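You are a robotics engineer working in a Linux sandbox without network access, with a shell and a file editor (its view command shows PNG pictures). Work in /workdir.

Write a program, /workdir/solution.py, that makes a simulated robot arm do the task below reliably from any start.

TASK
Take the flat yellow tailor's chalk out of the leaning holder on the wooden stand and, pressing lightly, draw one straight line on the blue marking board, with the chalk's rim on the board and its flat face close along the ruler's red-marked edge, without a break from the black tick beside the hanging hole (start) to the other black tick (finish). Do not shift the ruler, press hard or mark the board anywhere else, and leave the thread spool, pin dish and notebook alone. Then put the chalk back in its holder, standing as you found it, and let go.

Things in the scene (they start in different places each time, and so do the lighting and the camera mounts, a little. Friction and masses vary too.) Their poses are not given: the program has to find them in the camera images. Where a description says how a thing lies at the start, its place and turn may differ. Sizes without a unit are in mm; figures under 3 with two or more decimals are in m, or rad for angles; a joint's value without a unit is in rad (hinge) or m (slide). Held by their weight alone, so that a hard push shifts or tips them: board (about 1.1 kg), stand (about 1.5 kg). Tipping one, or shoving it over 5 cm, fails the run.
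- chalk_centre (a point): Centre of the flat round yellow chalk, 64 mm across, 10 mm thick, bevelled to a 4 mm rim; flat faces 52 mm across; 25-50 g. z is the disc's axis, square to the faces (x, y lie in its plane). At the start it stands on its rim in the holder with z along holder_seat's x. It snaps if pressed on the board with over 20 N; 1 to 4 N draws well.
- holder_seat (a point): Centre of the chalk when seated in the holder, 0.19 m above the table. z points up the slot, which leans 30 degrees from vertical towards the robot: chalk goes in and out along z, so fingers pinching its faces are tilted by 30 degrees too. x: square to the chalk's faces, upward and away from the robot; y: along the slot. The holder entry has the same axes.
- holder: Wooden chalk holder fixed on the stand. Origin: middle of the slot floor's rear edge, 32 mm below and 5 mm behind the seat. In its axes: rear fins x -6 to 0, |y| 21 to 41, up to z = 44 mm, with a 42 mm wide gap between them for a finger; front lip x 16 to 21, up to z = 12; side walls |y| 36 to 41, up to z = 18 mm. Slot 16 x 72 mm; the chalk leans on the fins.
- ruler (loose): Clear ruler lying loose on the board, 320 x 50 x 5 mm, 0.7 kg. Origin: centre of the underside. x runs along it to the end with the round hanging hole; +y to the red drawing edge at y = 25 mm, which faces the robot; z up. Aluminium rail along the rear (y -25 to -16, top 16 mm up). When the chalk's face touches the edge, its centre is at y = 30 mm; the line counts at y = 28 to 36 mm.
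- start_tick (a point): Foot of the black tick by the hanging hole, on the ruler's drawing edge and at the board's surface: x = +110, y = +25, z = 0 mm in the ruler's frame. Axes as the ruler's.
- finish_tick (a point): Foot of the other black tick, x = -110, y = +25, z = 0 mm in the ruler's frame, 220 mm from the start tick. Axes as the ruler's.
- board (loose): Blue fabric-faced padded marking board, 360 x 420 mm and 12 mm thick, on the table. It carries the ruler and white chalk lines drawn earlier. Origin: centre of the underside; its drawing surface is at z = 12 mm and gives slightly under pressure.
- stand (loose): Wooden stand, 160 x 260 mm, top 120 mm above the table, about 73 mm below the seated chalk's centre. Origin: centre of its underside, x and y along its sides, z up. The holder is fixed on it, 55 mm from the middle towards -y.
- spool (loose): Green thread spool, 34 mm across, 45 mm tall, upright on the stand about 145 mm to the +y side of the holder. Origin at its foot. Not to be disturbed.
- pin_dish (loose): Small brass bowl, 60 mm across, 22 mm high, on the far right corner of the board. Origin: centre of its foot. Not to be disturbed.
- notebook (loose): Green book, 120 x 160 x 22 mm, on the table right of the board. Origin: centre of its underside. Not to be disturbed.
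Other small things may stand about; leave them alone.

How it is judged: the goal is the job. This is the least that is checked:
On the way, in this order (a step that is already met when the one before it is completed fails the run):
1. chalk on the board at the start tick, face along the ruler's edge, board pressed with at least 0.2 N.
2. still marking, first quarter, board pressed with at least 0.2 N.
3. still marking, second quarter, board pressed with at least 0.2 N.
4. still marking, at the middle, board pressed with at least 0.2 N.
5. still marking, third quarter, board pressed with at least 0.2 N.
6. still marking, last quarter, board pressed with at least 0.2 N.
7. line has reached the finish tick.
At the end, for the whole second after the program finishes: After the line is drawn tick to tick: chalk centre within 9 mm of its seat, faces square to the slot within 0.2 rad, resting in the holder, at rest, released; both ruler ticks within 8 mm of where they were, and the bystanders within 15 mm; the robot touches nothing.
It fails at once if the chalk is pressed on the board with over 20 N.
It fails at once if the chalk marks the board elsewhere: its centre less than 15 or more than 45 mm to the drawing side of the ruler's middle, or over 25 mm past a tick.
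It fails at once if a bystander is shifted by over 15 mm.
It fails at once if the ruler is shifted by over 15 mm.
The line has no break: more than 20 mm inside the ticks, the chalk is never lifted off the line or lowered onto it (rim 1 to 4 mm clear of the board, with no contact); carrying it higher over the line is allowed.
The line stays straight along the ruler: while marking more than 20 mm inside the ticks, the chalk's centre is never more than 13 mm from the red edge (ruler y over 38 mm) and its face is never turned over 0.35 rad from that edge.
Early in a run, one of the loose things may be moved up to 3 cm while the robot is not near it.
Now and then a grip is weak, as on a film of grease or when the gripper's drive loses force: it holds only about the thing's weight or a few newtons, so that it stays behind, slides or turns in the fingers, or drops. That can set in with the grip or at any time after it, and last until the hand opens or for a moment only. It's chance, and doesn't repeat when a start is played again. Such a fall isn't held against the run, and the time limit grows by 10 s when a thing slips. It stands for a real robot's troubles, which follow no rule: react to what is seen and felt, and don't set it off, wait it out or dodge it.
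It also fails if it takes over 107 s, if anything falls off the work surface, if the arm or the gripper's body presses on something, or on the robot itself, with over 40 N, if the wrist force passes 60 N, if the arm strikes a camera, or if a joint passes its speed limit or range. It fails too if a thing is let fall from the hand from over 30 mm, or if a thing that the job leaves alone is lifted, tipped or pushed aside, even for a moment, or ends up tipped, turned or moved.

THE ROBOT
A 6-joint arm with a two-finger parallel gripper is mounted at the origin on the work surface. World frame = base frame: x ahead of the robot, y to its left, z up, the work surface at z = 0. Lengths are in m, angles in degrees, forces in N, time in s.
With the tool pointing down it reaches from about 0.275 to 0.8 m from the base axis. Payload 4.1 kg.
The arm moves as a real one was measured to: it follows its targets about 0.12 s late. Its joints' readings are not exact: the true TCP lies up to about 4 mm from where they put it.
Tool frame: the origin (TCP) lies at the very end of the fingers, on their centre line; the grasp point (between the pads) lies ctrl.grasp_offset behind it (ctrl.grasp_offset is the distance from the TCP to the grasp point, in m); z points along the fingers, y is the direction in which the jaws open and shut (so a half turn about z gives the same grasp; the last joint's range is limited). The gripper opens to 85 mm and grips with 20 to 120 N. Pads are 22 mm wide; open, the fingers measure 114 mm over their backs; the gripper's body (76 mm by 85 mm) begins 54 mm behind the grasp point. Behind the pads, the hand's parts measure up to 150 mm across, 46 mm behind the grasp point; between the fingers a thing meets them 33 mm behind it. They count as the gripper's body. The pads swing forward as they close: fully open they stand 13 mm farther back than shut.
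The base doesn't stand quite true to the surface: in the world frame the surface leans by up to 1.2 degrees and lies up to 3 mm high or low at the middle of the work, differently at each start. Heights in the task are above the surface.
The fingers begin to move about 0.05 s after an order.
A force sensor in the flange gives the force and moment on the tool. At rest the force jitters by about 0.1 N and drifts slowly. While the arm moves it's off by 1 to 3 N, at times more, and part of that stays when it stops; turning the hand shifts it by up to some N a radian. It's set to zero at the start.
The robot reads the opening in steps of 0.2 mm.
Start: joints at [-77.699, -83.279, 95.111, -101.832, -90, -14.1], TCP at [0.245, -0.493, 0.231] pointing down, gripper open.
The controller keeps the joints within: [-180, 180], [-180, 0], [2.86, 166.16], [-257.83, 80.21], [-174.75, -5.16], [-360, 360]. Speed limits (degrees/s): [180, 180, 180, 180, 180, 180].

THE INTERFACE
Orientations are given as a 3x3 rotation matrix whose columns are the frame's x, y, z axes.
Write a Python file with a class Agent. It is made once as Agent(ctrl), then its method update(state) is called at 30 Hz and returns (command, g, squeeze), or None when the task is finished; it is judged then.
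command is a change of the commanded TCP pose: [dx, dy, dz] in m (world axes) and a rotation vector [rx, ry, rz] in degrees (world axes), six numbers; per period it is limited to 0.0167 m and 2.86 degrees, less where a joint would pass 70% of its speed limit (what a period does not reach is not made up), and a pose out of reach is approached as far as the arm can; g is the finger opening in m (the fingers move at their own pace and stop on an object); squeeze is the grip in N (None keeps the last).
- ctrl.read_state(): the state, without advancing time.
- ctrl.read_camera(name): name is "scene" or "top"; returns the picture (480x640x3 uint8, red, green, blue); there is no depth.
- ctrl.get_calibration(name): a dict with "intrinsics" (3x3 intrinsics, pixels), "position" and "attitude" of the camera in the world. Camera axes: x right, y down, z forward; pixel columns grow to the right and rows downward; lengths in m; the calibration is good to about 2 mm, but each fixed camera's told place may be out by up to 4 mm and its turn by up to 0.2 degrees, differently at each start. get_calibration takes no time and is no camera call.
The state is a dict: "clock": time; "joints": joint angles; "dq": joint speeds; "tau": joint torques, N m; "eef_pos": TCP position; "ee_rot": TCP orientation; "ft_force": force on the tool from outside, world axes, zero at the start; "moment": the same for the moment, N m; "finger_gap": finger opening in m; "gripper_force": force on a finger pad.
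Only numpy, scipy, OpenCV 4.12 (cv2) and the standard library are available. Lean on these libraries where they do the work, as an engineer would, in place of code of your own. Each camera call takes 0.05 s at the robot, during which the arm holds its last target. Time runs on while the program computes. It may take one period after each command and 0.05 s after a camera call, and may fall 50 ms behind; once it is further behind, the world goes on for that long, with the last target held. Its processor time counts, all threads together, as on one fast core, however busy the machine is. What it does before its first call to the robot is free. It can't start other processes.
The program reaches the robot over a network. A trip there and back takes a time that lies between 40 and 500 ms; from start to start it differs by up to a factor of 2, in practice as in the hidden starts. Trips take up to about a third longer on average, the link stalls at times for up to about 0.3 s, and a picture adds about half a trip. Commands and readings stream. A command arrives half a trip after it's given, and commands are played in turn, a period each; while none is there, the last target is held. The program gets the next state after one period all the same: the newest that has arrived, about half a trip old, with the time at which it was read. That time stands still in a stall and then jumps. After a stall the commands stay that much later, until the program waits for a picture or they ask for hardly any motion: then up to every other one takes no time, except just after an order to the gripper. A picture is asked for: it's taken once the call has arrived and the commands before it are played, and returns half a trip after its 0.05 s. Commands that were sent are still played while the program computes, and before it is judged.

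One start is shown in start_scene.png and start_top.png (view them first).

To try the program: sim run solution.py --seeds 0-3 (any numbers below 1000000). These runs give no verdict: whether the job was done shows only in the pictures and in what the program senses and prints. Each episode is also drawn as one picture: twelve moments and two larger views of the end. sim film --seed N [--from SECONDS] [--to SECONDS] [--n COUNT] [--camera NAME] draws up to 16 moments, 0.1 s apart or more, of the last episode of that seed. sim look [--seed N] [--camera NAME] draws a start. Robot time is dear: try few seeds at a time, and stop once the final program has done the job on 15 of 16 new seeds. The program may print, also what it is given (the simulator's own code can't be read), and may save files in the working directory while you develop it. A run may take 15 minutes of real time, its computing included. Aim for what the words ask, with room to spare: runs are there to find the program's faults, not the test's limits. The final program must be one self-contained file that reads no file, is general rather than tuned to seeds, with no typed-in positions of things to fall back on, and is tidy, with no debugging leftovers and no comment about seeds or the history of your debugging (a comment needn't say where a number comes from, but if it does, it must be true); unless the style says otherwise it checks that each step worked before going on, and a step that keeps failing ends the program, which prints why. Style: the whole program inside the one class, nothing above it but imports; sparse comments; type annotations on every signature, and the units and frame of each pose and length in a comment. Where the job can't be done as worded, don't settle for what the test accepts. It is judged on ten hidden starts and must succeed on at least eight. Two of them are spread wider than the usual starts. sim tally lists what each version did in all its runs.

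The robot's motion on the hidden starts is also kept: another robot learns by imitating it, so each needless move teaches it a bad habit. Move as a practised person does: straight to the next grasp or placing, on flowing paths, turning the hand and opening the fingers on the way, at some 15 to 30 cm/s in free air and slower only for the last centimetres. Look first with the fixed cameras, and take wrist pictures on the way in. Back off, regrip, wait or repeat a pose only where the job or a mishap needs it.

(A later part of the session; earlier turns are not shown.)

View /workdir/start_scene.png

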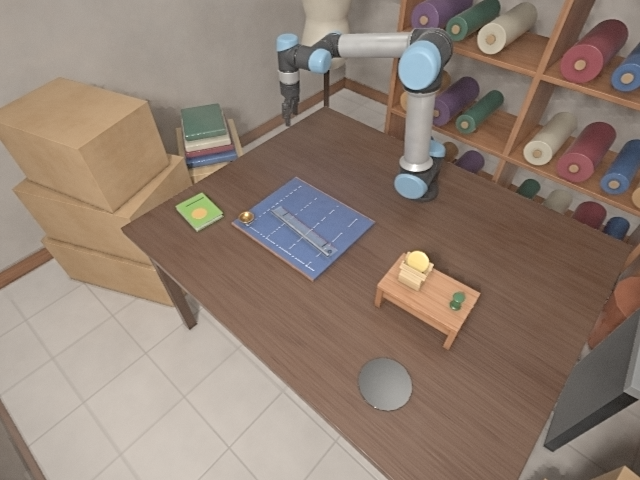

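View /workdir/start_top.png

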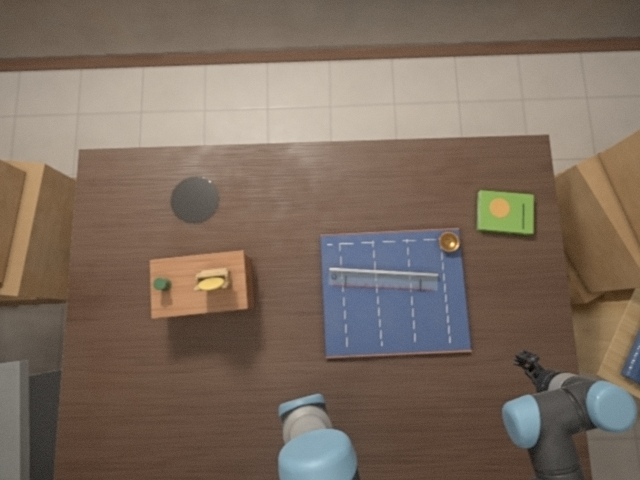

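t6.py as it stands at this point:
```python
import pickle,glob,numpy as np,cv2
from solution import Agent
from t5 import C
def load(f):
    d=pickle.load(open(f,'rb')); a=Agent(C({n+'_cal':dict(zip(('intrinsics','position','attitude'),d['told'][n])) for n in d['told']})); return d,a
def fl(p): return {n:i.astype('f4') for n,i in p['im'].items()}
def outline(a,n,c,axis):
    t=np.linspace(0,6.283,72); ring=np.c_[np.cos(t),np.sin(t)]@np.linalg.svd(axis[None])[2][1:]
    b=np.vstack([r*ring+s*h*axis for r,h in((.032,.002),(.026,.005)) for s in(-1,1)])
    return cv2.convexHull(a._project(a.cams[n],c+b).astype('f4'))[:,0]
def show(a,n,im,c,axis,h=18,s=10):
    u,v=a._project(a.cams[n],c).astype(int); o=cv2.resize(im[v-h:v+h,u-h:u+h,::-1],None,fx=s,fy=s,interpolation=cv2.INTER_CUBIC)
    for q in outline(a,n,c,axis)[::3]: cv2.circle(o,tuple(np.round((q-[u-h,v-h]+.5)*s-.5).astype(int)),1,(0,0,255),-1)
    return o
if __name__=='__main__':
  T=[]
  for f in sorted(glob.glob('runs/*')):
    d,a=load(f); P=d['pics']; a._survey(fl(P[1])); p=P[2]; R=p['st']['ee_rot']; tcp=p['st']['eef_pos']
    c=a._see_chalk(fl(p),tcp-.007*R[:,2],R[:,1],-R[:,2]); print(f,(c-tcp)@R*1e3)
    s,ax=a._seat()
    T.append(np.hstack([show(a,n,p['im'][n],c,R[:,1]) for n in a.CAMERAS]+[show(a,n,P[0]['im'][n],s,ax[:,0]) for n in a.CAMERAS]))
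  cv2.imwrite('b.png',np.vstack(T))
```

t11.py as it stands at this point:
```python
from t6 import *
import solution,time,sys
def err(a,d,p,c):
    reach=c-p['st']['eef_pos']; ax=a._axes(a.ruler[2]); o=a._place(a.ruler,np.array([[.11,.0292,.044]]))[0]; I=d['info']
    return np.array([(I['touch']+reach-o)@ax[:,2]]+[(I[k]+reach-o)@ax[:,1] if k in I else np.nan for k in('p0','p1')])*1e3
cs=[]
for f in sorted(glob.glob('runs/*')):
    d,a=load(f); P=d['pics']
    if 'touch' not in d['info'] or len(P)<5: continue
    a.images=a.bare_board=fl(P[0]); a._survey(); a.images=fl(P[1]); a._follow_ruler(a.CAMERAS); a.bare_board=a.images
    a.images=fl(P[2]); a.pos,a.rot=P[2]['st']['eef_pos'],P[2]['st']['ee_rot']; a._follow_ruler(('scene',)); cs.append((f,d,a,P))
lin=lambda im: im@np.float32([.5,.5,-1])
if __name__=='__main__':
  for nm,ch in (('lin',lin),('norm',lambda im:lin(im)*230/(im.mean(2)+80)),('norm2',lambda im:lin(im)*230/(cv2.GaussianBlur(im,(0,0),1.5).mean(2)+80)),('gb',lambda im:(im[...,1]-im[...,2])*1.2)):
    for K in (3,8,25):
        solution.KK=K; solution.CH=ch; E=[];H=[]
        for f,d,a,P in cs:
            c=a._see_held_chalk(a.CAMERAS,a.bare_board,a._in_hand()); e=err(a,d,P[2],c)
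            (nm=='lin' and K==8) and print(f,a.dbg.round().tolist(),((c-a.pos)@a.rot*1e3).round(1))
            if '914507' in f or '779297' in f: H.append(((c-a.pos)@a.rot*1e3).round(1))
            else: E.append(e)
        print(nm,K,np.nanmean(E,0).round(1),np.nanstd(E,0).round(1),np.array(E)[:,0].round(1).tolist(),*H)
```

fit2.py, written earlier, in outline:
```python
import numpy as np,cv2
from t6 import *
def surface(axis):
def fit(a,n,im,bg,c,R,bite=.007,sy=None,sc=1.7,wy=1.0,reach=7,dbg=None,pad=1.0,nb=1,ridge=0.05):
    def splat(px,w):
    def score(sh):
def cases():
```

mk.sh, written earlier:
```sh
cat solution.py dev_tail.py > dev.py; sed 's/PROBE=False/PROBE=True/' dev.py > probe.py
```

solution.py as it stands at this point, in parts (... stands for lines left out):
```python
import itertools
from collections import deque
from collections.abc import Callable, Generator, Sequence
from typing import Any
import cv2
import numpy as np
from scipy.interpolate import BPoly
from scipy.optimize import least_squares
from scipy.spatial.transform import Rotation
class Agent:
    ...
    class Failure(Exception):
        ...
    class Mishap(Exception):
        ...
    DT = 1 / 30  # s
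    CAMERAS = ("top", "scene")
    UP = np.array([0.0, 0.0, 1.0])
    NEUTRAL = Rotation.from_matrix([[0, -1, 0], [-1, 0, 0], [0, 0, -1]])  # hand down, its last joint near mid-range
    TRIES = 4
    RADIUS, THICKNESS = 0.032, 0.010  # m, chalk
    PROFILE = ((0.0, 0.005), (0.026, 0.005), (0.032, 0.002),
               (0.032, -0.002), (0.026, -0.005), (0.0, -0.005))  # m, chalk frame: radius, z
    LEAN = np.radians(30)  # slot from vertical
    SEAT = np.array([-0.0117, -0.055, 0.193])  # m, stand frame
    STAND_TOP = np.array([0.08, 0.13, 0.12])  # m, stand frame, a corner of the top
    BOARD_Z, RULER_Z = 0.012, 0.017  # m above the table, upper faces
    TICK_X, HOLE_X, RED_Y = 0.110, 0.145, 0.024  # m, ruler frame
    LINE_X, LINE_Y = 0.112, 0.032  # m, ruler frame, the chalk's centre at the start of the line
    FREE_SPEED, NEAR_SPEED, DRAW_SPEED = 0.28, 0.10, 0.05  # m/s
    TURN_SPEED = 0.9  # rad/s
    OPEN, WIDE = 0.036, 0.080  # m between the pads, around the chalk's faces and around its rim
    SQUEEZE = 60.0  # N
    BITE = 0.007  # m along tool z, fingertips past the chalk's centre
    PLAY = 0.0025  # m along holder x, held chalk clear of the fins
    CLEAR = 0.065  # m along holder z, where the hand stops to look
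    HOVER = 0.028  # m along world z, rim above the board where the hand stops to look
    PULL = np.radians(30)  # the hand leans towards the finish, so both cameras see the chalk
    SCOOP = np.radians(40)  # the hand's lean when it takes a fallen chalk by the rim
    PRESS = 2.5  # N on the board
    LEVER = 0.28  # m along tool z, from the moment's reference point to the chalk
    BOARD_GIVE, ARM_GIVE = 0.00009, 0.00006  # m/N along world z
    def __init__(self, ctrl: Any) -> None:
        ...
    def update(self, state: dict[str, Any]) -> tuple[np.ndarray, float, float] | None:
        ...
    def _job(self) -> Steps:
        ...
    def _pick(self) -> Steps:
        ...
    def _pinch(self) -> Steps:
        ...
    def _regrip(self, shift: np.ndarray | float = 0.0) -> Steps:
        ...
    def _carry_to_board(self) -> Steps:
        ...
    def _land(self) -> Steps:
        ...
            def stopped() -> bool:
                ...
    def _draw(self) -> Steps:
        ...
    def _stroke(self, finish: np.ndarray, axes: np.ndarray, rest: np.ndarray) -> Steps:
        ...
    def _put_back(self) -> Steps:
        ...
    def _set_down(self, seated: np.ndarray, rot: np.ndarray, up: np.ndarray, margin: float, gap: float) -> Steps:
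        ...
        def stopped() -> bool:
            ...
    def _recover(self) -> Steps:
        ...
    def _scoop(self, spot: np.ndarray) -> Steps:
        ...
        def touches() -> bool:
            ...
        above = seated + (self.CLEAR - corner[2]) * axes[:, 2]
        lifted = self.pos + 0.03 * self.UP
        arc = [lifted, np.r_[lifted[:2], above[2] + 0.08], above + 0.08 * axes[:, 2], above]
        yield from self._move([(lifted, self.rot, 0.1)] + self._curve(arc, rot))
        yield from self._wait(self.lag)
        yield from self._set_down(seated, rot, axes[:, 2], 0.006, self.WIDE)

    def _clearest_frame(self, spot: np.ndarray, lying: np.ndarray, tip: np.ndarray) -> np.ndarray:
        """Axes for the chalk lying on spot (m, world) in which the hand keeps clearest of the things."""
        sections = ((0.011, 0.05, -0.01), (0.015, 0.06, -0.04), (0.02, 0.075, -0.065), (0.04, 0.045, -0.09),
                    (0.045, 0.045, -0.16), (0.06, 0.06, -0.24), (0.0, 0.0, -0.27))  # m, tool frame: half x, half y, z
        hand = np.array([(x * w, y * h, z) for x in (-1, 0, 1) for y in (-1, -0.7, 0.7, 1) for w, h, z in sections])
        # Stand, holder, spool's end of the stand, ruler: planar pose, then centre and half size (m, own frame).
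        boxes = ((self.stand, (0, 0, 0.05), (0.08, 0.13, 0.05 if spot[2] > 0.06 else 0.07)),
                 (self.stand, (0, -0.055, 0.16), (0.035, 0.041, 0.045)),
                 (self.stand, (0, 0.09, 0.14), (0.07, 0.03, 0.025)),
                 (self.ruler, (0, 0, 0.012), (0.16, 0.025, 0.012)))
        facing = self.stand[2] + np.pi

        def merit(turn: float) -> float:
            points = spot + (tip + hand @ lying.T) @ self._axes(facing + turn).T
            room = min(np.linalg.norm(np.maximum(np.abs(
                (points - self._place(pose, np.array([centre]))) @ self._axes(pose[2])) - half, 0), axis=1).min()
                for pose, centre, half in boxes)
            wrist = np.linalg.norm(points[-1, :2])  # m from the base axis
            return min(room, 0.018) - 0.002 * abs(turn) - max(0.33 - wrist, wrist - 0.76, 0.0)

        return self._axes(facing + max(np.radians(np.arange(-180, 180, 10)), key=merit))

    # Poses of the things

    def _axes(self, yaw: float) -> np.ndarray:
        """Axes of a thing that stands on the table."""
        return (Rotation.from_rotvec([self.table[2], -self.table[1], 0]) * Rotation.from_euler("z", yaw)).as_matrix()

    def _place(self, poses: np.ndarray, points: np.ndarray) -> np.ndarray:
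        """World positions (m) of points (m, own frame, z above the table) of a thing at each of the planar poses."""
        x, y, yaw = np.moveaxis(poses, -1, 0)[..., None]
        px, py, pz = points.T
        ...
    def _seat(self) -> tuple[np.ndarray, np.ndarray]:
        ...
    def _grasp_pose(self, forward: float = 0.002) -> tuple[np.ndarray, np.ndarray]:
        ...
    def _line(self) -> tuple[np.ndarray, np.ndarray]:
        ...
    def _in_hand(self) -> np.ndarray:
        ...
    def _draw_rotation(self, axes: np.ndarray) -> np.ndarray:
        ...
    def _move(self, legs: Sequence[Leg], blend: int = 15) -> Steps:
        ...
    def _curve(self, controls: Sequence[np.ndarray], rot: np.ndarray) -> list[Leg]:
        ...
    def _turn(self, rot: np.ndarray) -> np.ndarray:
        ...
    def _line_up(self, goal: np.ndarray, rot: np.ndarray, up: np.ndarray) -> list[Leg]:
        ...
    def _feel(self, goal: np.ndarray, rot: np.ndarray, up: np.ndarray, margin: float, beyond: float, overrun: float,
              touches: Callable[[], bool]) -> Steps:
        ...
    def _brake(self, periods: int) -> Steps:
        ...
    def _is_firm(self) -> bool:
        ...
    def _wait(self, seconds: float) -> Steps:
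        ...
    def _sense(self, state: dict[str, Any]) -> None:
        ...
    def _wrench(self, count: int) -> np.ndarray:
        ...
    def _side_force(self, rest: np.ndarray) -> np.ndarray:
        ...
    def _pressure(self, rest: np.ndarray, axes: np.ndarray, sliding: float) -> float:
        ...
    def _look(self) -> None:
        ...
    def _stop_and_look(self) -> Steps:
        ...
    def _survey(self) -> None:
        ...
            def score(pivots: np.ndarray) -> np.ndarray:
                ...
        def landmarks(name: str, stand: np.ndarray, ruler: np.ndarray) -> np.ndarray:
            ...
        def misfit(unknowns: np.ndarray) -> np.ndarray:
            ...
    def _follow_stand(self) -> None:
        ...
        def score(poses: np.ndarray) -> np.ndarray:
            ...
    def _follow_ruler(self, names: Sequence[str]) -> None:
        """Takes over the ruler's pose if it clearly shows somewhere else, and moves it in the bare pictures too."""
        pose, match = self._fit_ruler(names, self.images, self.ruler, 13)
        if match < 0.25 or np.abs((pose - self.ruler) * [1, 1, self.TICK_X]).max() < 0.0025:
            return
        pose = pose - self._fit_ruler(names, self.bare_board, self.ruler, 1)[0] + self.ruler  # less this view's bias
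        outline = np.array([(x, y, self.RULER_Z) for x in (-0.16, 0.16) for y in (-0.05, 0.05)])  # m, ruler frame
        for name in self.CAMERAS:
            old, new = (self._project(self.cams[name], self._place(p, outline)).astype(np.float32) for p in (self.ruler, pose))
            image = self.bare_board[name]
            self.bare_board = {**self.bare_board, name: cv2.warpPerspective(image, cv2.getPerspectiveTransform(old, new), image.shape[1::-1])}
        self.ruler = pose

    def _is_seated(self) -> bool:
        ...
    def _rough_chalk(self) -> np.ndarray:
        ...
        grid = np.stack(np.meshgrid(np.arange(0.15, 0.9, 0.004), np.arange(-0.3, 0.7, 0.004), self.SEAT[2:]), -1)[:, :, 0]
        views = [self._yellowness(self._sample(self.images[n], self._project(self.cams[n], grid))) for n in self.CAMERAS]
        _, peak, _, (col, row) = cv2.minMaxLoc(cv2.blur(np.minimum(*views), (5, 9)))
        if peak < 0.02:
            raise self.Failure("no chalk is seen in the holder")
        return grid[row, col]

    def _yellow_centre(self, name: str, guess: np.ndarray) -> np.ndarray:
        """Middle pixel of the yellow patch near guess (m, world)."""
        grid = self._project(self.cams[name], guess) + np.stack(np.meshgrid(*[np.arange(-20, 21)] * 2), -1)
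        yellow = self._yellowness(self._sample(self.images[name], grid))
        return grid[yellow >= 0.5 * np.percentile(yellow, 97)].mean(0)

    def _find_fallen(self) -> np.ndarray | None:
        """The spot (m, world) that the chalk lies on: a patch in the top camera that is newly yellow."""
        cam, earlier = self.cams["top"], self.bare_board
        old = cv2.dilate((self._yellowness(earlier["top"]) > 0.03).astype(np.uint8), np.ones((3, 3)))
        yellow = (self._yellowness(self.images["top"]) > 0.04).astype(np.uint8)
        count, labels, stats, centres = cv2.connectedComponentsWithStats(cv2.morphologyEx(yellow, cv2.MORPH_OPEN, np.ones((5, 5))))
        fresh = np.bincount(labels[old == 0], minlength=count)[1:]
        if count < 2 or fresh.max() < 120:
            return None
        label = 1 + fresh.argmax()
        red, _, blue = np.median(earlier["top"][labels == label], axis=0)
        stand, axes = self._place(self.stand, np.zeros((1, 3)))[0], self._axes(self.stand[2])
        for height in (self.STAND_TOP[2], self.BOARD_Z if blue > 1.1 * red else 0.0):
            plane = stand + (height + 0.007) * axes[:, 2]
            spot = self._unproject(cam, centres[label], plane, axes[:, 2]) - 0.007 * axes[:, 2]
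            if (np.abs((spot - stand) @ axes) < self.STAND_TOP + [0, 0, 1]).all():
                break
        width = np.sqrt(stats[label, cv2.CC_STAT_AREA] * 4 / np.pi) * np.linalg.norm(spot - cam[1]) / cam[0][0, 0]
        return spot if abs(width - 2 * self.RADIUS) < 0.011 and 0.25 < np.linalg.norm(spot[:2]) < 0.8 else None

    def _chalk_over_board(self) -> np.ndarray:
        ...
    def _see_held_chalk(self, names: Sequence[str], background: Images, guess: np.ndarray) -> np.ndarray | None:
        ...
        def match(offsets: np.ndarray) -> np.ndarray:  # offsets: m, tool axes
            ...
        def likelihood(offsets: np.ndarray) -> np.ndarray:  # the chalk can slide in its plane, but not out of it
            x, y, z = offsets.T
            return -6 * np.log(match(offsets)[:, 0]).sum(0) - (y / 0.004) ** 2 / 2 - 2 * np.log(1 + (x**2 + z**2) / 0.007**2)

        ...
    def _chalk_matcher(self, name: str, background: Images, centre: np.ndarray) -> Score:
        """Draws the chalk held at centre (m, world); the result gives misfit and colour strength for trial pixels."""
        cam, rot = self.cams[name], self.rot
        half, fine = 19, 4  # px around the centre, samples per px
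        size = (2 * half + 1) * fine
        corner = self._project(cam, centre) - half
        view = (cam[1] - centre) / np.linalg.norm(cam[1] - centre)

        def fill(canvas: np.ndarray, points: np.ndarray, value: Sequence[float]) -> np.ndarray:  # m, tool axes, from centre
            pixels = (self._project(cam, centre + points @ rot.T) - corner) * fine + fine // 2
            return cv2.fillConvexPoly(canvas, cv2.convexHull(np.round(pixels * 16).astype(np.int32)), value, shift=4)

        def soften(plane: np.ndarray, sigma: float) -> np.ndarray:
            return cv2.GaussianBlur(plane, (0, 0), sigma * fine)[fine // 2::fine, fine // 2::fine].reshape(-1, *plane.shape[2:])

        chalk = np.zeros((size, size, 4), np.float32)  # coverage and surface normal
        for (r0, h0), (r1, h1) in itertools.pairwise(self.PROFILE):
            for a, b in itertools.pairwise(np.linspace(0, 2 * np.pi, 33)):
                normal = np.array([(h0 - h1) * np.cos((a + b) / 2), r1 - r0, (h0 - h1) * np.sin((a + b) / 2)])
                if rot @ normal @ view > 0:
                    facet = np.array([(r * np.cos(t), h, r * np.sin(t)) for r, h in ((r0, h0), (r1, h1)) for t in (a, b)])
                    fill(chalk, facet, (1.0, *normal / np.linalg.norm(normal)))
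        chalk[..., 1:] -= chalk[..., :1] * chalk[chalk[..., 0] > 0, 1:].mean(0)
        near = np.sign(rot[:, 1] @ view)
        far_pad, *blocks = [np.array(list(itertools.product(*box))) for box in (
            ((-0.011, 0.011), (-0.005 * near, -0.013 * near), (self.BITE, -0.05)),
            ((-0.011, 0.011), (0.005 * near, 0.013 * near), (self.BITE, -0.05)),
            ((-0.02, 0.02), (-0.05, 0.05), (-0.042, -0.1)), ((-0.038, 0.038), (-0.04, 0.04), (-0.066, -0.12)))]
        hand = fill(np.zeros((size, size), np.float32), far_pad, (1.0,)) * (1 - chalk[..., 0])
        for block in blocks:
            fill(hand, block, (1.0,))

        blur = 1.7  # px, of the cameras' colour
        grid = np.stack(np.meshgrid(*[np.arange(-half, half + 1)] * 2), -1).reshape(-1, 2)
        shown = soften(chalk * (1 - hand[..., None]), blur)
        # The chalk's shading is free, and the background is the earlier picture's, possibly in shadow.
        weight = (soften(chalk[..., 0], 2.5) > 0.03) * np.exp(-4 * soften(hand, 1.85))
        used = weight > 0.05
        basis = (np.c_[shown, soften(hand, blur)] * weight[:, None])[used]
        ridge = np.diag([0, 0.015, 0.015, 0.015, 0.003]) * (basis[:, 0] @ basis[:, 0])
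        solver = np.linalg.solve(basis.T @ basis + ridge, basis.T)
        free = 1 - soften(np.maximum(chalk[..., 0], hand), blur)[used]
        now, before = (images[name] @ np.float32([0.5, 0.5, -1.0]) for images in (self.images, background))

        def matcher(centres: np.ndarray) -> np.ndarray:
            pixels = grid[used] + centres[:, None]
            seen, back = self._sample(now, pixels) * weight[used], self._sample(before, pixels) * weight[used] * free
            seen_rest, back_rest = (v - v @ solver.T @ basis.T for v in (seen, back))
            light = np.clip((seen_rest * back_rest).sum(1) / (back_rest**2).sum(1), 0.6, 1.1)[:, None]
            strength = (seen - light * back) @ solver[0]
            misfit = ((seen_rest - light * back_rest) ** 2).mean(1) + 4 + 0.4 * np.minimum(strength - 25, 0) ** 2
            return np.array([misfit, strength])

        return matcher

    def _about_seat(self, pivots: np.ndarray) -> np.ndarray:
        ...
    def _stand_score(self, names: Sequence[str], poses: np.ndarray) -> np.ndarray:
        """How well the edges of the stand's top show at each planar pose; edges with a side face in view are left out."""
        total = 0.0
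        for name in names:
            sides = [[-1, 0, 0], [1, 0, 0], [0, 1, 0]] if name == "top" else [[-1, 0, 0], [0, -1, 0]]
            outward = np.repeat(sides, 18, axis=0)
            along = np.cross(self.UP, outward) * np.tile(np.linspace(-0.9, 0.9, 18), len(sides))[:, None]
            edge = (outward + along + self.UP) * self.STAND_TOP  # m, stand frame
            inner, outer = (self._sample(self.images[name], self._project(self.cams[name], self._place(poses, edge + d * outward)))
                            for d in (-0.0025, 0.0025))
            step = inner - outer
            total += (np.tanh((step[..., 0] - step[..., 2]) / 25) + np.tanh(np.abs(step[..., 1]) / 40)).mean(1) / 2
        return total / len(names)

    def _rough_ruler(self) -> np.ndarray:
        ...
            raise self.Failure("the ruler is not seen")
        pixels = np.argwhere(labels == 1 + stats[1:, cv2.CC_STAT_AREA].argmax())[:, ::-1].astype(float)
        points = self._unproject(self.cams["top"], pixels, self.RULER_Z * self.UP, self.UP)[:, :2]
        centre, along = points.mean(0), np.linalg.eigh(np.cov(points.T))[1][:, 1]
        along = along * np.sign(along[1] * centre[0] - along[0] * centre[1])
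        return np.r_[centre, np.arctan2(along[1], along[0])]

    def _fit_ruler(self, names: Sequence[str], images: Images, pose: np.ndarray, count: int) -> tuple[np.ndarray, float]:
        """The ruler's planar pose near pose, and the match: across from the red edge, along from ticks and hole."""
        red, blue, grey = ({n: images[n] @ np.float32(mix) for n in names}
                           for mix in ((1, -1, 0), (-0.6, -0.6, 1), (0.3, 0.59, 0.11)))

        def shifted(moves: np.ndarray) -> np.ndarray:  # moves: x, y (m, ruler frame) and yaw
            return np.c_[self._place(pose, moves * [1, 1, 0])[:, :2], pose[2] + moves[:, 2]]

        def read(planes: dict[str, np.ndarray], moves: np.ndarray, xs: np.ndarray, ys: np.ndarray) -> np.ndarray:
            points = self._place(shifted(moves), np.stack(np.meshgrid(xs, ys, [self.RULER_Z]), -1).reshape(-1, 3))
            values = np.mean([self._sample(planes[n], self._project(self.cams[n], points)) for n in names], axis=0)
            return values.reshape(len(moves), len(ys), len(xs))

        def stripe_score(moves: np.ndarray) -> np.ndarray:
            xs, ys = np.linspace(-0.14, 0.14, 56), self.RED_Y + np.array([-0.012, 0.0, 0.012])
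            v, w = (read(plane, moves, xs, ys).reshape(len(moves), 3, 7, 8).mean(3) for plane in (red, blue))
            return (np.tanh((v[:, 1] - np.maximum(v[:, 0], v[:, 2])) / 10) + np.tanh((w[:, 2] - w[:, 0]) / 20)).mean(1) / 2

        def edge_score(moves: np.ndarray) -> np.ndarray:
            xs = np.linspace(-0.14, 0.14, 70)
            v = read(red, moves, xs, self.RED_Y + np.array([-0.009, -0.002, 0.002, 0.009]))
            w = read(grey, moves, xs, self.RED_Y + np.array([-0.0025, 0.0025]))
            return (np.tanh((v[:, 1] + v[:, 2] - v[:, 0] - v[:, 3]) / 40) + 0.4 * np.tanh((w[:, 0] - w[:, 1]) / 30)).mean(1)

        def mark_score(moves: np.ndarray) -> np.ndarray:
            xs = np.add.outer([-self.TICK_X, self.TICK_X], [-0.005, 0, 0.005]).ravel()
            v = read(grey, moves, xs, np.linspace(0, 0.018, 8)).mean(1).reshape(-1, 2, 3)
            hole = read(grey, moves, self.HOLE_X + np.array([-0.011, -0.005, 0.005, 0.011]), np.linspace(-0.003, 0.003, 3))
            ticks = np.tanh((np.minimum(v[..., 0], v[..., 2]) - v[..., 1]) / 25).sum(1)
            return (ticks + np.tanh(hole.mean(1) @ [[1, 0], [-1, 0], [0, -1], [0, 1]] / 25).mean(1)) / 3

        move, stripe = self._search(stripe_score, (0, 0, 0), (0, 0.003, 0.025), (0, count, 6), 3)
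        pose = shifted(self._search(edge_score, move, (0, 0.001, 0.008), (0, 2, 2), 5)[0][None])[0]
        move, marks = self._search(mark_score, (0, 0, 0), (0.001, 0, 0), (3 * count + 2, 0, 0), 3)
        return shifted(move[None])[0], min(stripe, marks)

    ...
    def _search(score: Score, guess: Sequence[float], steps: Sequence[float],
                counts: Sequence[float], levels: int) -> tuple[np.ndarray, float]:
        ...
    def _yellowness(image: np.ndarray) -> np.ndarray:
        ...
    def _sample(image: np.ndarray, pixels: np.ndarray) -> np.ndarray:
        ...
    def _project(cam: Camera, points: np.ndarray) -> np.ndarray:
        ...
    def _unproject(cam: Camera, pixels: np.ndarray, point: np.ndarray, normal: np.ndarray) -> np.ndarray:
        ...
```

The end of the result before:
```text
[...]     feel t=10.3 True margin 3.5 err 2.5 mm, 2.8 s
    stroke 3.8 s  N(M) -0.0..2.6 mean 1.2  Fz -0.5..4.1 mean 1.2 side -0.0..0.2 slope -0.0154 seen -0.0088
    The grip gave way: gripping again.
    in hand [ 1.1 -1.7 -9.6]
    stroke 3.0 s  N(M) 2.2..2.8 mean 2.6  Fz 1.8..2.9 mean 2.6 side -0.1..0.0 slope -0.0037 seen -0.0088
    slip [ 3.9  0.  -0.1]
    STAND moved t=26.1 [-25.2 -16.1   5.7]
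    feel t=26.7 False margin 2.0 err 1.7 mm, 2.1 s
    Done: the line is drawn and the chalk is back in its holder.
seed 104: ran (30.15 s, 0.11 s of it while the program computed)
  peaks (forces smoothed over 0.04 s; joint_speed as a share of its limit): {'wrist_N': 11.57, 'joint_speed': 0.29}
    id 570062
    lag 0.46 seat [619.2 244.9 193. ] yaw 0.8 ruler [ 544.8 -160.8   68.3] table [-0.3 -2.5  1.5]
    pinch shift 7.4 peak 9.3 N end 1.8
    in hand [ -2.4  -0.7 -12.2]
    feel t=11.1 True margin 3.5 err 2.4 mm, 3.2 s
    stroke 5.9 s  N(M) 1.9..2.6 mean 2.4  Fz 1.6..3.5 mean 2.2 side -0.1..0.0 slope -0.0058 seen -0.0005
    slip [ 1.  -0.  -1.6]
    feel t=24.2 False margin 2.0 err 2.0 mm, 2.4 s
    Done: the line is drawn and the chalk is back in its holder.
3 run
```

```bash
cd /workdir; python3 - <<'E'
s=open('/workdir/solution.py').read()
def rep(a,b):
    global s
    assert s.count(a)==1,a
    s=s.replace(a,b)
def between(a,b,new):
    global s
    i=s.index(a); j=s.index(b,i); s=s[:i]+new+s[j:]
between("        pose = pose - self._fit_ruler(names, self.bare_board","    def _yellow_centre",'''        bias = self._fit_ruler(names, self.bare_board, self.ruler, 1)[0] - self.ruler
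        if np.abs(bias * [1, 1, self.TICK_X]).max() < 0.002:
            pose = pose - bias
        outline = np.array([(x, y, self.RULER_Z) for x in (-0.16, 0.16) for y in (-0.05, 0.05)])  # m, ruler frame
        moved = {}
        for name, image in self.bare_board.items():
            old, new = (np.float32(self._project(self.cams[name], self._place(p, outline))) for p in (self.ruler, pose))
            moved[name] = cv2.warpPerspective(image, cv2.getPerspectiveTransform(old, new), image.shape[1::-1])
        self.ruler, self.bare_board = pose, moved

    def _is_seated(self) -> bool:
        seat, axes = self._seat()
        face = np.array([[0.005, y, z] for y in (-0.012, 0, 0.012) for z in (-0.01, 0.002, 0.014)])  # m, seat frame
        if np.median(self._yellowness(self._colours("scene", seat + face[None] @ axes.T))) < 0.035:
            return False
        centre = self._unproject(self.cams["scene"], self._yellow_centre("scene", seat), seat, axes[:, 0])
        return bool(np.linalg.norm(centre - seat) < 0.009)

    def _colours(self, name: str, points: np.ndarray) -> np.ndarray:
        """What a camera shows at a 2D array of points (m, world)."""
        return self._sample(self.images[name], self._project(self.cams[name], points))

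    def _rough_chalk(self) -> np.ndarray:
        """The spot (m, world) at seat height that both cameras see as yellow."""
        xs, ys = np.arange(0.15, 0.9, 0.004), np.arange(-0.3, 0.7, 0.004)  # m, world
        grid = np.stack(np.meshgrid(xs, ys, self.SEAT[2:]), -1)[:, :, 0]
        views = [self._yellowness(self._colours(name, grid)) for name in self.CAMERAS]
        _, peak, _, (col, row) = cv2.minMaxLoc(cv2.blur(np.minimum(*views), (5, 9)))
        if peak < 0.02:
            raise self.Failure("no chalk is seen in the holder")
        return grid[row, col]

''')
rep('''        count, labels, stats, centres = cv2.connectedComponentsWithStats(cv2.morphologyEx(yellow, cv2.MORPH_OPEN, np.ones((5, 5))))
''','''        yellow = cv2.morphologyEx(yellow, cv2.MORPH_OPEN, np.ones((5, 5)))
        count, labels, stats, centres = cv2.connectedComponentsWithStats(yellow)
''')
rep('''            return -6 * np.log(match(offsets)[:, 0]).sum(0) - (y / 0.004) ** 2 / 2 - 2 * np.log(1 + (x**2 + z**2) / 0.007**2)
''','''            prior = (y / 0.004) ** 2 / 2 + 2 * np.log(1 + (x**2 + z**2) / 0.007**2)
            return -6 * np.log(match(offsets)[:, 0]).sum(0) - prior
''')
rep('''-> np.ndarray:  # m, tool axes, from centre
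''','''-> np.ndarray:
            """Paints the hull of points (m, tool axes, from the centre)."""
''')
rep('''            return cv2.GaussianBlur(plane, (0, 0), sigma * fine)[fine // 2::fine, fine // 2::fine].reshape(-1, *plane.shape[2:])
''','''            blurred = cv2.GaussianBlur(plane, (0, 0), sigma * fine)
            return blurred[fine // 2::fine, fine // 2::fine].reshape(-1, *plane.shape[2:])
''')
rep('''                    facet = np.array([(r * np.cos(t), h, r * np.sin(t)) for r, h in ((r0, h0), (r1, h1)) for t in (a, b)])
                    fill(chalk, facet,''','''                    facet = [(r * np.cos(t), h, r * np.sin(t)) for r, h in ((r0, h0), (r1, h1)) for t in (a, b)]
                    fill(chalk, np.array(facet),''')
rep("show at each planar pose; edges with a side face in view are left out.","show at each planar pose; those that a side face blurs are left out.".replace("those that a side face blurs are left out","only clean edges are used"))
rep('''            inner, outer = (self._sample(self.images[name], self._project(self.cams[name], self._place(poses, edge + d * outward)))
                            for d in (-0.0025, 0.0025))
''','''            inner, outer = (self._colours(name, self._place(poses, edge + d * outward)) for d in (-0.0025, 0.0025))
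''')
rep("pose: np.ndarray, count: int) -> tuple[np.ndarray, float]:","pose: np.ndarray,\n                   count: int) -> tuple[np.ndarray, float]:")
rep('''            return (np.tanh((v[:, 1] - np.maximum(v[:, 0], v[:, 2])) / 10) + np.tanh((w[:, 2] - w[:, 0]) / 20)).mean(1) / 2
''','''            ridge, step = v[:, 1] - np.maximum(v[:, 0], v[:, 2]), w[:, 2] - w[:, 0]
            return (np.tanh(ridge / 10) + np.tanh(step / 20)).mean(1) / 2
''')
rep('''            return (np.tanh((v[:, 1] + v[:, 2] - v[:, 0] - v[:, 3]) / 40) + 0.4 * np.tanh((w[:, 0] - w[:, 1]) / 30)).mean(1)
''','''            ridge, step = v[:, 1] + v[:, 2] - v[:, 0] - v[:, 3], w[:, 0] - w[:, 1]
            return (np.tanh(ridge / 40) + 0.4 * np.tanh(step / 30)).mean(1)
''')
rep('''            hole = read(grey, moves, self.HOLE_X + np.array([-0.011, -0.005, 0.005, 0.011]), np.linspace(-0.003, 0.003, 3))
''','''            xs = self.HOLE_X + np.array([-0.011, -0.005, 0.005, 0.011])
            hole = read(grey, moves, xs, np.linspace(-0.003, 0.003, 3))
''')
rep('''xs: np.ndarray, ys: np.ndarray) -> np.ndarray:
''','''xs: np.ndarray, ys: np.ndarray) -> np.ndarray:
            """Samples the ruler's top at xs by ys (m, ruler frame) for each move."""
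''')
rep('''        far_pad, *blocks =''','''        # The hand as boxes (m, tool axes, from the chalk's centre): far finger, near finger, knuckles, body.
        far_pad, *blocks =''')
open('/workdir/solution.py','w').write(s)
E
awk 'length>120{print FNR": "$0}' solution.py; sh mk.sh; sim run probe.py --seeds 100,101,103,105,108,109 | grep -v -e 'drawn,' -e printed -e peaks -e slip -e pinch
```

```text
seed 100: ran (39.28 s, 0.33 s of it while the program computed)
    id 072061
    lag 0.46 seat [453.3 180.6 192.6] yaw -6.0 ruler [ 502.7 -267.4   77.4] table [-0.2 -0.6 -1. ]
    The grip gave way: gripping again.
    in hand [ -1.3   1.  -11.6]
    feel t=13.0 True margin 3.5 err -0.0 mm, 4.8 s
    p0 y = 29.7
    stroke 5.9 s  N(M) 2.2..3.0 mean 2.7  Fz 1.8..3.6 mean 2.5 side -0.1..-0.0 slope 0.0045 seen 0.0011
    p1 y = 31.3
    feel t=33.3 False margin 2.0 err 1.5 mm, 2.5 s
    Done: the line is drawn and the chalk is back in its holder.
    WEAK 7.8-8.5 min 20
seed 101: ran (37.54 s, 0.28 s of it while the program computed)
    id 173786
    lag 0.41 seat [558.9 232.7 190.8] yaw 4.9 ruler [669.4 -64.6 114.1] table [-0.5  5.1 -9.1]
    in hand [ -0.5  -6.  -14.5]
    feel t=10.4 True margin 3.5 err 2.3 mm, 3.0 s
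    p0 y = 33.6
    stroke 5.8 s  N(M) 2.4..3.1 mean 2.7  Fz 1.8..3.3 mean 2.4 side -0.1..0.0 slope 0.0153 seen 0.0104
    p1 y = 35.4
    feel t=32.0 False margin 2.0 err 1.4 mm, 2.4 s
    Done: the line is drawn and the chalk is back in its holder.
seed 103: ran (38.21 s, 0.29 s of it while the program computed)
    id 937894
    lag 0.39 seat [527.  195.8 193.4] yaw 6.7 ruler [ 509.8 -239.1   55.4] table [ 0.6  7.3 -1.6]
    in hand [-5.  -1.4 -8.9]
    feel t=10.6 True margin 3.5 err -1.1 mm, 4.7 s
    p0 y = 32.7
    stroke 5.7 s  N(M) 1.9..2.6 mean 2.4  Fz 1.8..3.7 mean 2.5 side -0.2..0.1 slope -0.0052 seen -0.0029
    p1 y = 33.7
    feel t=32.7 False margin 2.0 err 1.5 mm, 2.2 s
    Done: the line is drawn and the chalk is back in its holder.
seed 105: ran (35.3 s, 0.34 s of it while the program computed)
    id 565671
    lag 0.37 seat [604.7 270.5 194.7] yaw 6.4 ruler [599.8 -86.8 102.5] table [0.9 5.6 4.1]
    in hand [ -0.6  -5.8 -11.4]
    feel t=10.2 True margin 3.5 err 4.1 mm, 1.9 s
    p0 y = 34.3
    stroke 5.7 s  N(M) 2.4..3.0 mean 2.7  Fz 1.9..4.6 mean 2.6 side -0.2..-0.0 slope 0.0004 seen -0.0027
    p1 y = 34.6
    feel t=30.0 False margin 2.0 err 1.3 mm, 2.1 s
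    Done: the line is drawn and the chalk is back in its holder.
seed 108: ran (38.58 s, 0.27 s of it while the program computed)
    id 419521
    lag 0.45 seat [502.5 174.8 194.4] yaw 1.4 ruler [ 501.5 -211.8   85.3] table [0.6 3.6 3.9]
    The grip gave way: gripping again.
    in hand [ -0.4   1.  -13.4]
    feel t=12.8 True margin 3.5 err 2.0 mm, 3.4 s
    p0 y = 31.5
    stroke 5.9 s  N(M) 2.1..2.9 mean 2.6  Fz 2.1..4.0 mean 2.6 side -0.0..0.1 slope -0.0099 seen -0.0041
    p1 y = 31.5
    feel t=32.6 False margin 2.0 err 1.6 mm, 2.4 s
    Done: the line is drawn and the chalk is back in its holder.
    WEAK 7.6-8.5 min 4
seed 109: ran (39.19 s, 0.33 s of it while the program computed)
    id 599741
    lag 0.46 seat [545.9 261.7 188.8] yaw 0.7 ruler [ 524.2 -258.9  111.8] table [ -1.1  -0.5 -12.2]
    in hand [ -1.   -0.6 -12.7]
    feel t=11.5 True margin 3.5 err 3.9 mm, 2.2 s
    p0 y = 33.5
    stroke 5.8 s  N(M) 2.4..3.6 mean 2.9  Fz 2.1..3.9 mean 2.9 side -0.0..0.1 slope 0.0197 seen 0.0111
    p1 y = 35.2
    feel t=33.2 False margin 2.0 err 1.4 mm, 2.6 s
    Done: the line is drawn and the chalk is back in its holder.
6 run
```

```bash
cd /workdir; cat > t14.py <<'E'
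from t6 import *
import solution,time,sys
from t11 import err
import t11
cs=[c for c in t11.cs if 'p1' in c[1]['info'] and len(c[3])==5]
if __name__=='__main__':
  T=[]
  for f,d,a,P in cs:
    c=a._chalk_over_board(); e=err(a,d,P[2],c); ax=a._axes(a.ruler[2])
    truth=c-ax@[0,e[1],e[0]]/1e3
    rt=a._fit_ruler(('top',),a.bare_board,a.ruler,1)[0]-a.ruler; rs=a._fit_ruler(('scene',),a.bare_board,a.ruler,1)[0]-a.ruler
    v=[(a.cams[n][1]-c)/np.linalg.norm(a.cams[n][1]-c)@ax[:,1] for n in a.CAMERAS]
    print(f[5:11],e.round(1),'d %.1f'%(e[2]-e[1]),'yaw %.0f'%np.degrees(a.ruler[2]),'ih',((c-a.pos)@a.rot*1e3).round(1),'view',np.round(v,2),'top',np.round([rt[:2]@ax[:2,1]*1e3,rt[2]*110],1),'scene',np.round([rs[:2]@ax[:2,1]*1e3,rs[2]*110],1))
    o=np.hstack([show(a,n,P[2]['im'][n],truth,a.rot[:,1],h=16,s=7) for n in a.CAMERAS]); cv2.putText(o,f[5:11]+' %.1f'%e[1],(2,12),0,.5,(0,255,255)); T.append(o)
  T+=[T[0]*0]*(-len(T)%4); cv2.imwrite('a.png',np.vstack([np.hstack(T[i:i+4]) for i in range(0,len(T),4)]))
E
OMP_NUM_THREADS=1 python3 t14.py
```

View /workdir/a.png

```text
072061 [-0.1  2.2  0.6] d -1.6 yaw 77 ih [ -1.1   0.9 -11.6] view [ 0.07 -0.41] top [0.2 0.4] scene [0.3 0.1]
112276 [ 2.7  0.8 -0.4] d -1.2 yaw 75 ih [ -3.1  -2.2 -15.4] view [ 0.15 -0.35] top [ 0.1 -0.1] scene [-0.9  0.5]
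121497 [ 0.4  0.8 -0.1] d -0.9 yaw 68 ih [ -1.4   0.8 -10.9] view [ 0.17 -0.26] top [0.4 0.2] scene [-0.7 -0.2]
173786 [ 2.8 -1.7 -3.5] d -1.8 yaw 114 ih [ -0.9  -6.1 -14.9] view [ 0.18 -0.6 ] top [ 0. -0.] scene [0.1 0. ]
419521 [2.3 0.5 0.5] d 0.0 yaw 85 ih [ -0.6   1.  -13.5] view [ 0.07 -0.48] top [0.1 0. ] scene [-0.2 -0.1]
490251 [ 1.1  0.6 -0.2] d -0.9 yaw 73 ih [  0.3  -1.3 -11.5] view [ 0.15 -0.32] top [0.1 0.1] scene [-0.5  0.1]
565671 [ 4.3 -2.5 -2.9] d -0.4 yaw 102 ih [ -0.5  -6.  -11.7] view [ 0.12 -0.58] top [-0.2  0. ] scene [-0.3 -0.2]
599741 [ 3.9 -1.5 -3.2] d -1.8 yaw 112 ih [ -1.   -0.6 -12.8] view [-0.   -0.66] top [ 0.  -0.1] scene [2.1 0.1]
618683 [ 3.5  0.  -0.6] d -0.7 yaw 70 ih [-3.  -4.2 -6.9] view [ 0.13 -0.3 ] top [ 0.  -0.2] scene [-0.1 -0.2]
627790 [ 2.6  0.4 -0.8] d -1.2 yaw 89 ih [  0.4   0.5 -11.1] view [ 0.05 -0.51] top [ 0.4 -0.5] scene [-0.4  0.1]
661412 [-0.4  1.3  0.4] d -0.9 yaw 99 ih [ 0.6 -1.1 -8.6] view [ 0.02 -0.6 ] top [-0.  -0.1] scene [-0.8  0.5]
720415 [ 1.7 -0.6 -2.6] d -1.9 yaw 75 ih [-1.3 -0.1 -9.5] view [ 0.1  -0.38] top [ 0.2 -0.4] scene [-0.1 -0.7]
765817 [ 3.7 -0.3  0.4] d 0.7 yaw 95 ih [ -3.2   0.9 -13.3] view [ 0.16 -0.5 ] top [ 0.  -0.1] scene [-0.3 -0.3]
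824464 [ 0.2 -0.1  0.1] d 0.2 yaw 74 ih [ -3.8  -3.7 -12.9] view [ 0.12 -0.35] top [ 0.1 -0.2] scene [-1.1  0.2]
937894 [-1.5 -0.8 -1.7] d -1.0 yaw 55 ih [-4.6 -1.5 -8.6] view [ 0.13 -0.11] top [0.1 0.3] scene [-0.6 -0.1]
```

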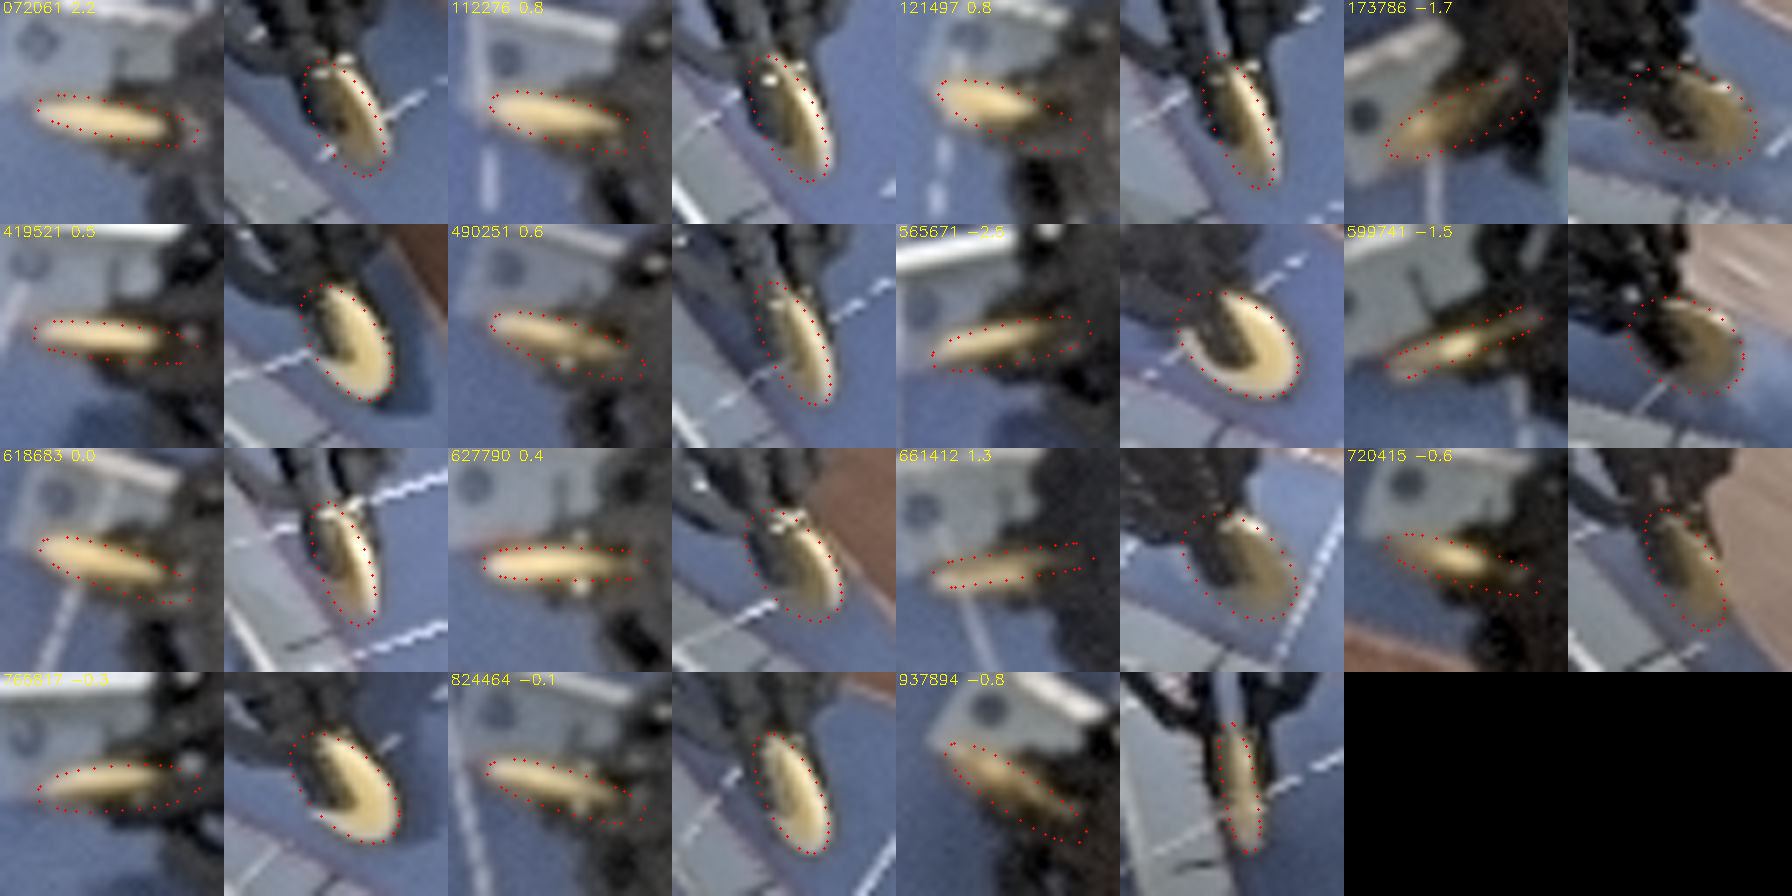

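```bash
cd /workdir; cat > t15.py <<'E'
from t14 import *
from fit2 import fit
np.set_printoptions(linewidth=200,suppress=True)
base=[]
for f,d,a,P in cs:
    c=a._chalk_over_board(); e=err(a,d,P[2],c); ax=a._axes(a.ruler[2]); base.append((c,e,ax,c-ax@[0,e[1],e[0]]/1e3))
print('now',np.array([b[1][1] for b in base]).round(1))
for kw in (dict(wy=0),dict(wy=0,ridge=.003),dict(wy=0,ridge=.5),dict(wy=0,sc=2.1),dict(wy=1),dict(wy=1,ridge=.005),dict(wy=1,ridge=.5),dict(wy=5,pad=.3),dict(wy=1,sy=1.1)):
  for n in ('top','scene'):
    E=[]
    for (f,d,a,P),(c,e,ax,tr) in zip(cs,base):
        px=fit(a,n,a.images[n],a.bare_board[n],c,a.rot,reach=0,**kw)[0]
        E.append((a._unproject(a.cams[n],px,tr,ax[:,2])-tr)@ax[:,1]*1e3)
    print(kw,n,np.round(E,1),'%.1f+-%.1f'%(np.mean(E),np.std(E)))
E
OMP_NUM_THREADS=1 python3 t15.py
```

```text
now [ 2.2  0.8  0.8 -1.7  0.5  0.6 -2.5 -1.5  0.   0.4  1.3 -0.6 -0.3 -0.1 -0.8]
{'wy': 0} top [ 2.8  0.1  0.6 -3.3 -0.6  0.1 -3.8 -1.7 -0.7  0.   0.9 -1.8 -2.2 -0.5 -1.1] -0.7+-1.6
{'wy': 0} scene [ 3.1  2.5  1.   0.5  2.4  1.3  1.3  2.9  1.   2.9  0.6  0.8  2.6 -0.   0.1] 1.5+-1.1
{'wy': 0, 'ridge': 0.003} top [ 3.3  0.1  1.1 -4.4 -0.5  0.2 -3.9 -1.8 -0.5  0.5  1.1 -2.1 -2.4 -0.4 -1.2] -0.7+-1.9
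{'wy': 0, 'ridge': 0.003} scene [ 2.5  2.2  0.8  0.4  2.3  1.2  1.2 -1.7 -1.3 -0.8 -0.   0.3  2.6 -0.1 -1.1] 0.6+-1.4
{'wy': 0, 'ridge': 0.5} top [ 2.1  0.2  0.3 -2.1 -0.8  0.  -3.2 -1.2 -0.8  0.   1.2 -0.8 -2.1 -0.7 -1.2] -0.6+-1.3
{'wy': 0, 'ridge': 0.5} scene [4.5 3.5 1.9 1.5 2.7 2.3 1.7 6.2 2.  5.8 2.1 2.9 2.8 0.5 0.3] 2.7+-1.6
{'wy': 0, 'sc': 2.1} top [ 3.7  0.5  1.1 -3.7 -1.5  0.8 -4.8 -0.6 -0.1  0.6  1.7 -2.1 -2.7  0.6 -1.8] -0.6+-2.2
{'wy': 0, 'sc': 2.1} scene [ 2.7  2.3  0.7  0.1  2.5  1.2  0.9  3.   1.2  3.1 -0.1  1.3  2.2 -0.2 -0. ] 1.4+-1.1
{'wy': 1} top [ 3.   1.   1.4 -2.   0.7  1.6  0.1 -0.7  0.1  0.6  1.7 -2.3  0.2  0.8 -1.3] 0.3+-1.4
{'wy': 1} scene [ 3.2  2.   0.5 -0.2  1.9  1.2  0.9  4.   1.4  1.3  0.3  0.3  1.5 -0.2  0.2] 1.2+-1.2
{'wy': 1, 'ridge': 0.005} top [ 3.1  0.1  0.4 -2.2 -0.5  0.1 -0.5  0.3  0.1  0.7  1.7 -4.  -0.2  0.5 -2.1] -0.2+-1.6
{'wy': 1, 'ridge': 0.005} scene [ 2.9  1.1  0.4 -0.3  1.9  1.3  0.9  1.   0.4  0.3 -0.1 -2.4  1.7 -0.3 -1.4] 0.5+-1.3
{'wy': 1, 'ridge': 0.5} top [ 2.3  0.7  0.8 -1.4 -0.9  0.6 -2.3 -0.8 -0.2  0.5  1.8 -1.9 -1.8 -0.9 -1.5] -0.3+-1.4
{'wy': 1, 'ridge': 0.5} scene [4.2 2.8 1.5 2.  2.4 1.9 2.1 5.5 1.8 4.8 2.2 1.5 2.1 0.7 0.4] 2.4+-1.4
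{'wy': 5, 'pad': 0.3} top [ 0.8  1.3  1.8 -0.3 -0.2  2.   0.4  0.3 -0.   0.7  1.8 -6.9  0.5  1.1 -1. ] 0.1+-2.1
{'wy': 5, 'pad': 0.3} scene [ 1.5  1.4  0.1 -3.   0.4 -0.3  1.   3.9  1.6  1.  -2.8 -2.1  0.1 -0.5  0.4] 0.2+-1.7
{'wy': 1, 'sy': 1.1} top [ 0.9  1.1  0.1 -1.9  1.1  2.1  0.4 -0.8  0.2  0.7  1.7 -4.   0.1  1.2 -1.4] 0.1+-1.5
{'wy': 1, 'sy': 1.1} scene [ 3.1  2.1  0.4 -0.2  2.2  1.1  0.7  4.2  1.4  1.6  0.4  0.3  2.  -0.3 -0.8] 1.2+-1.3
```

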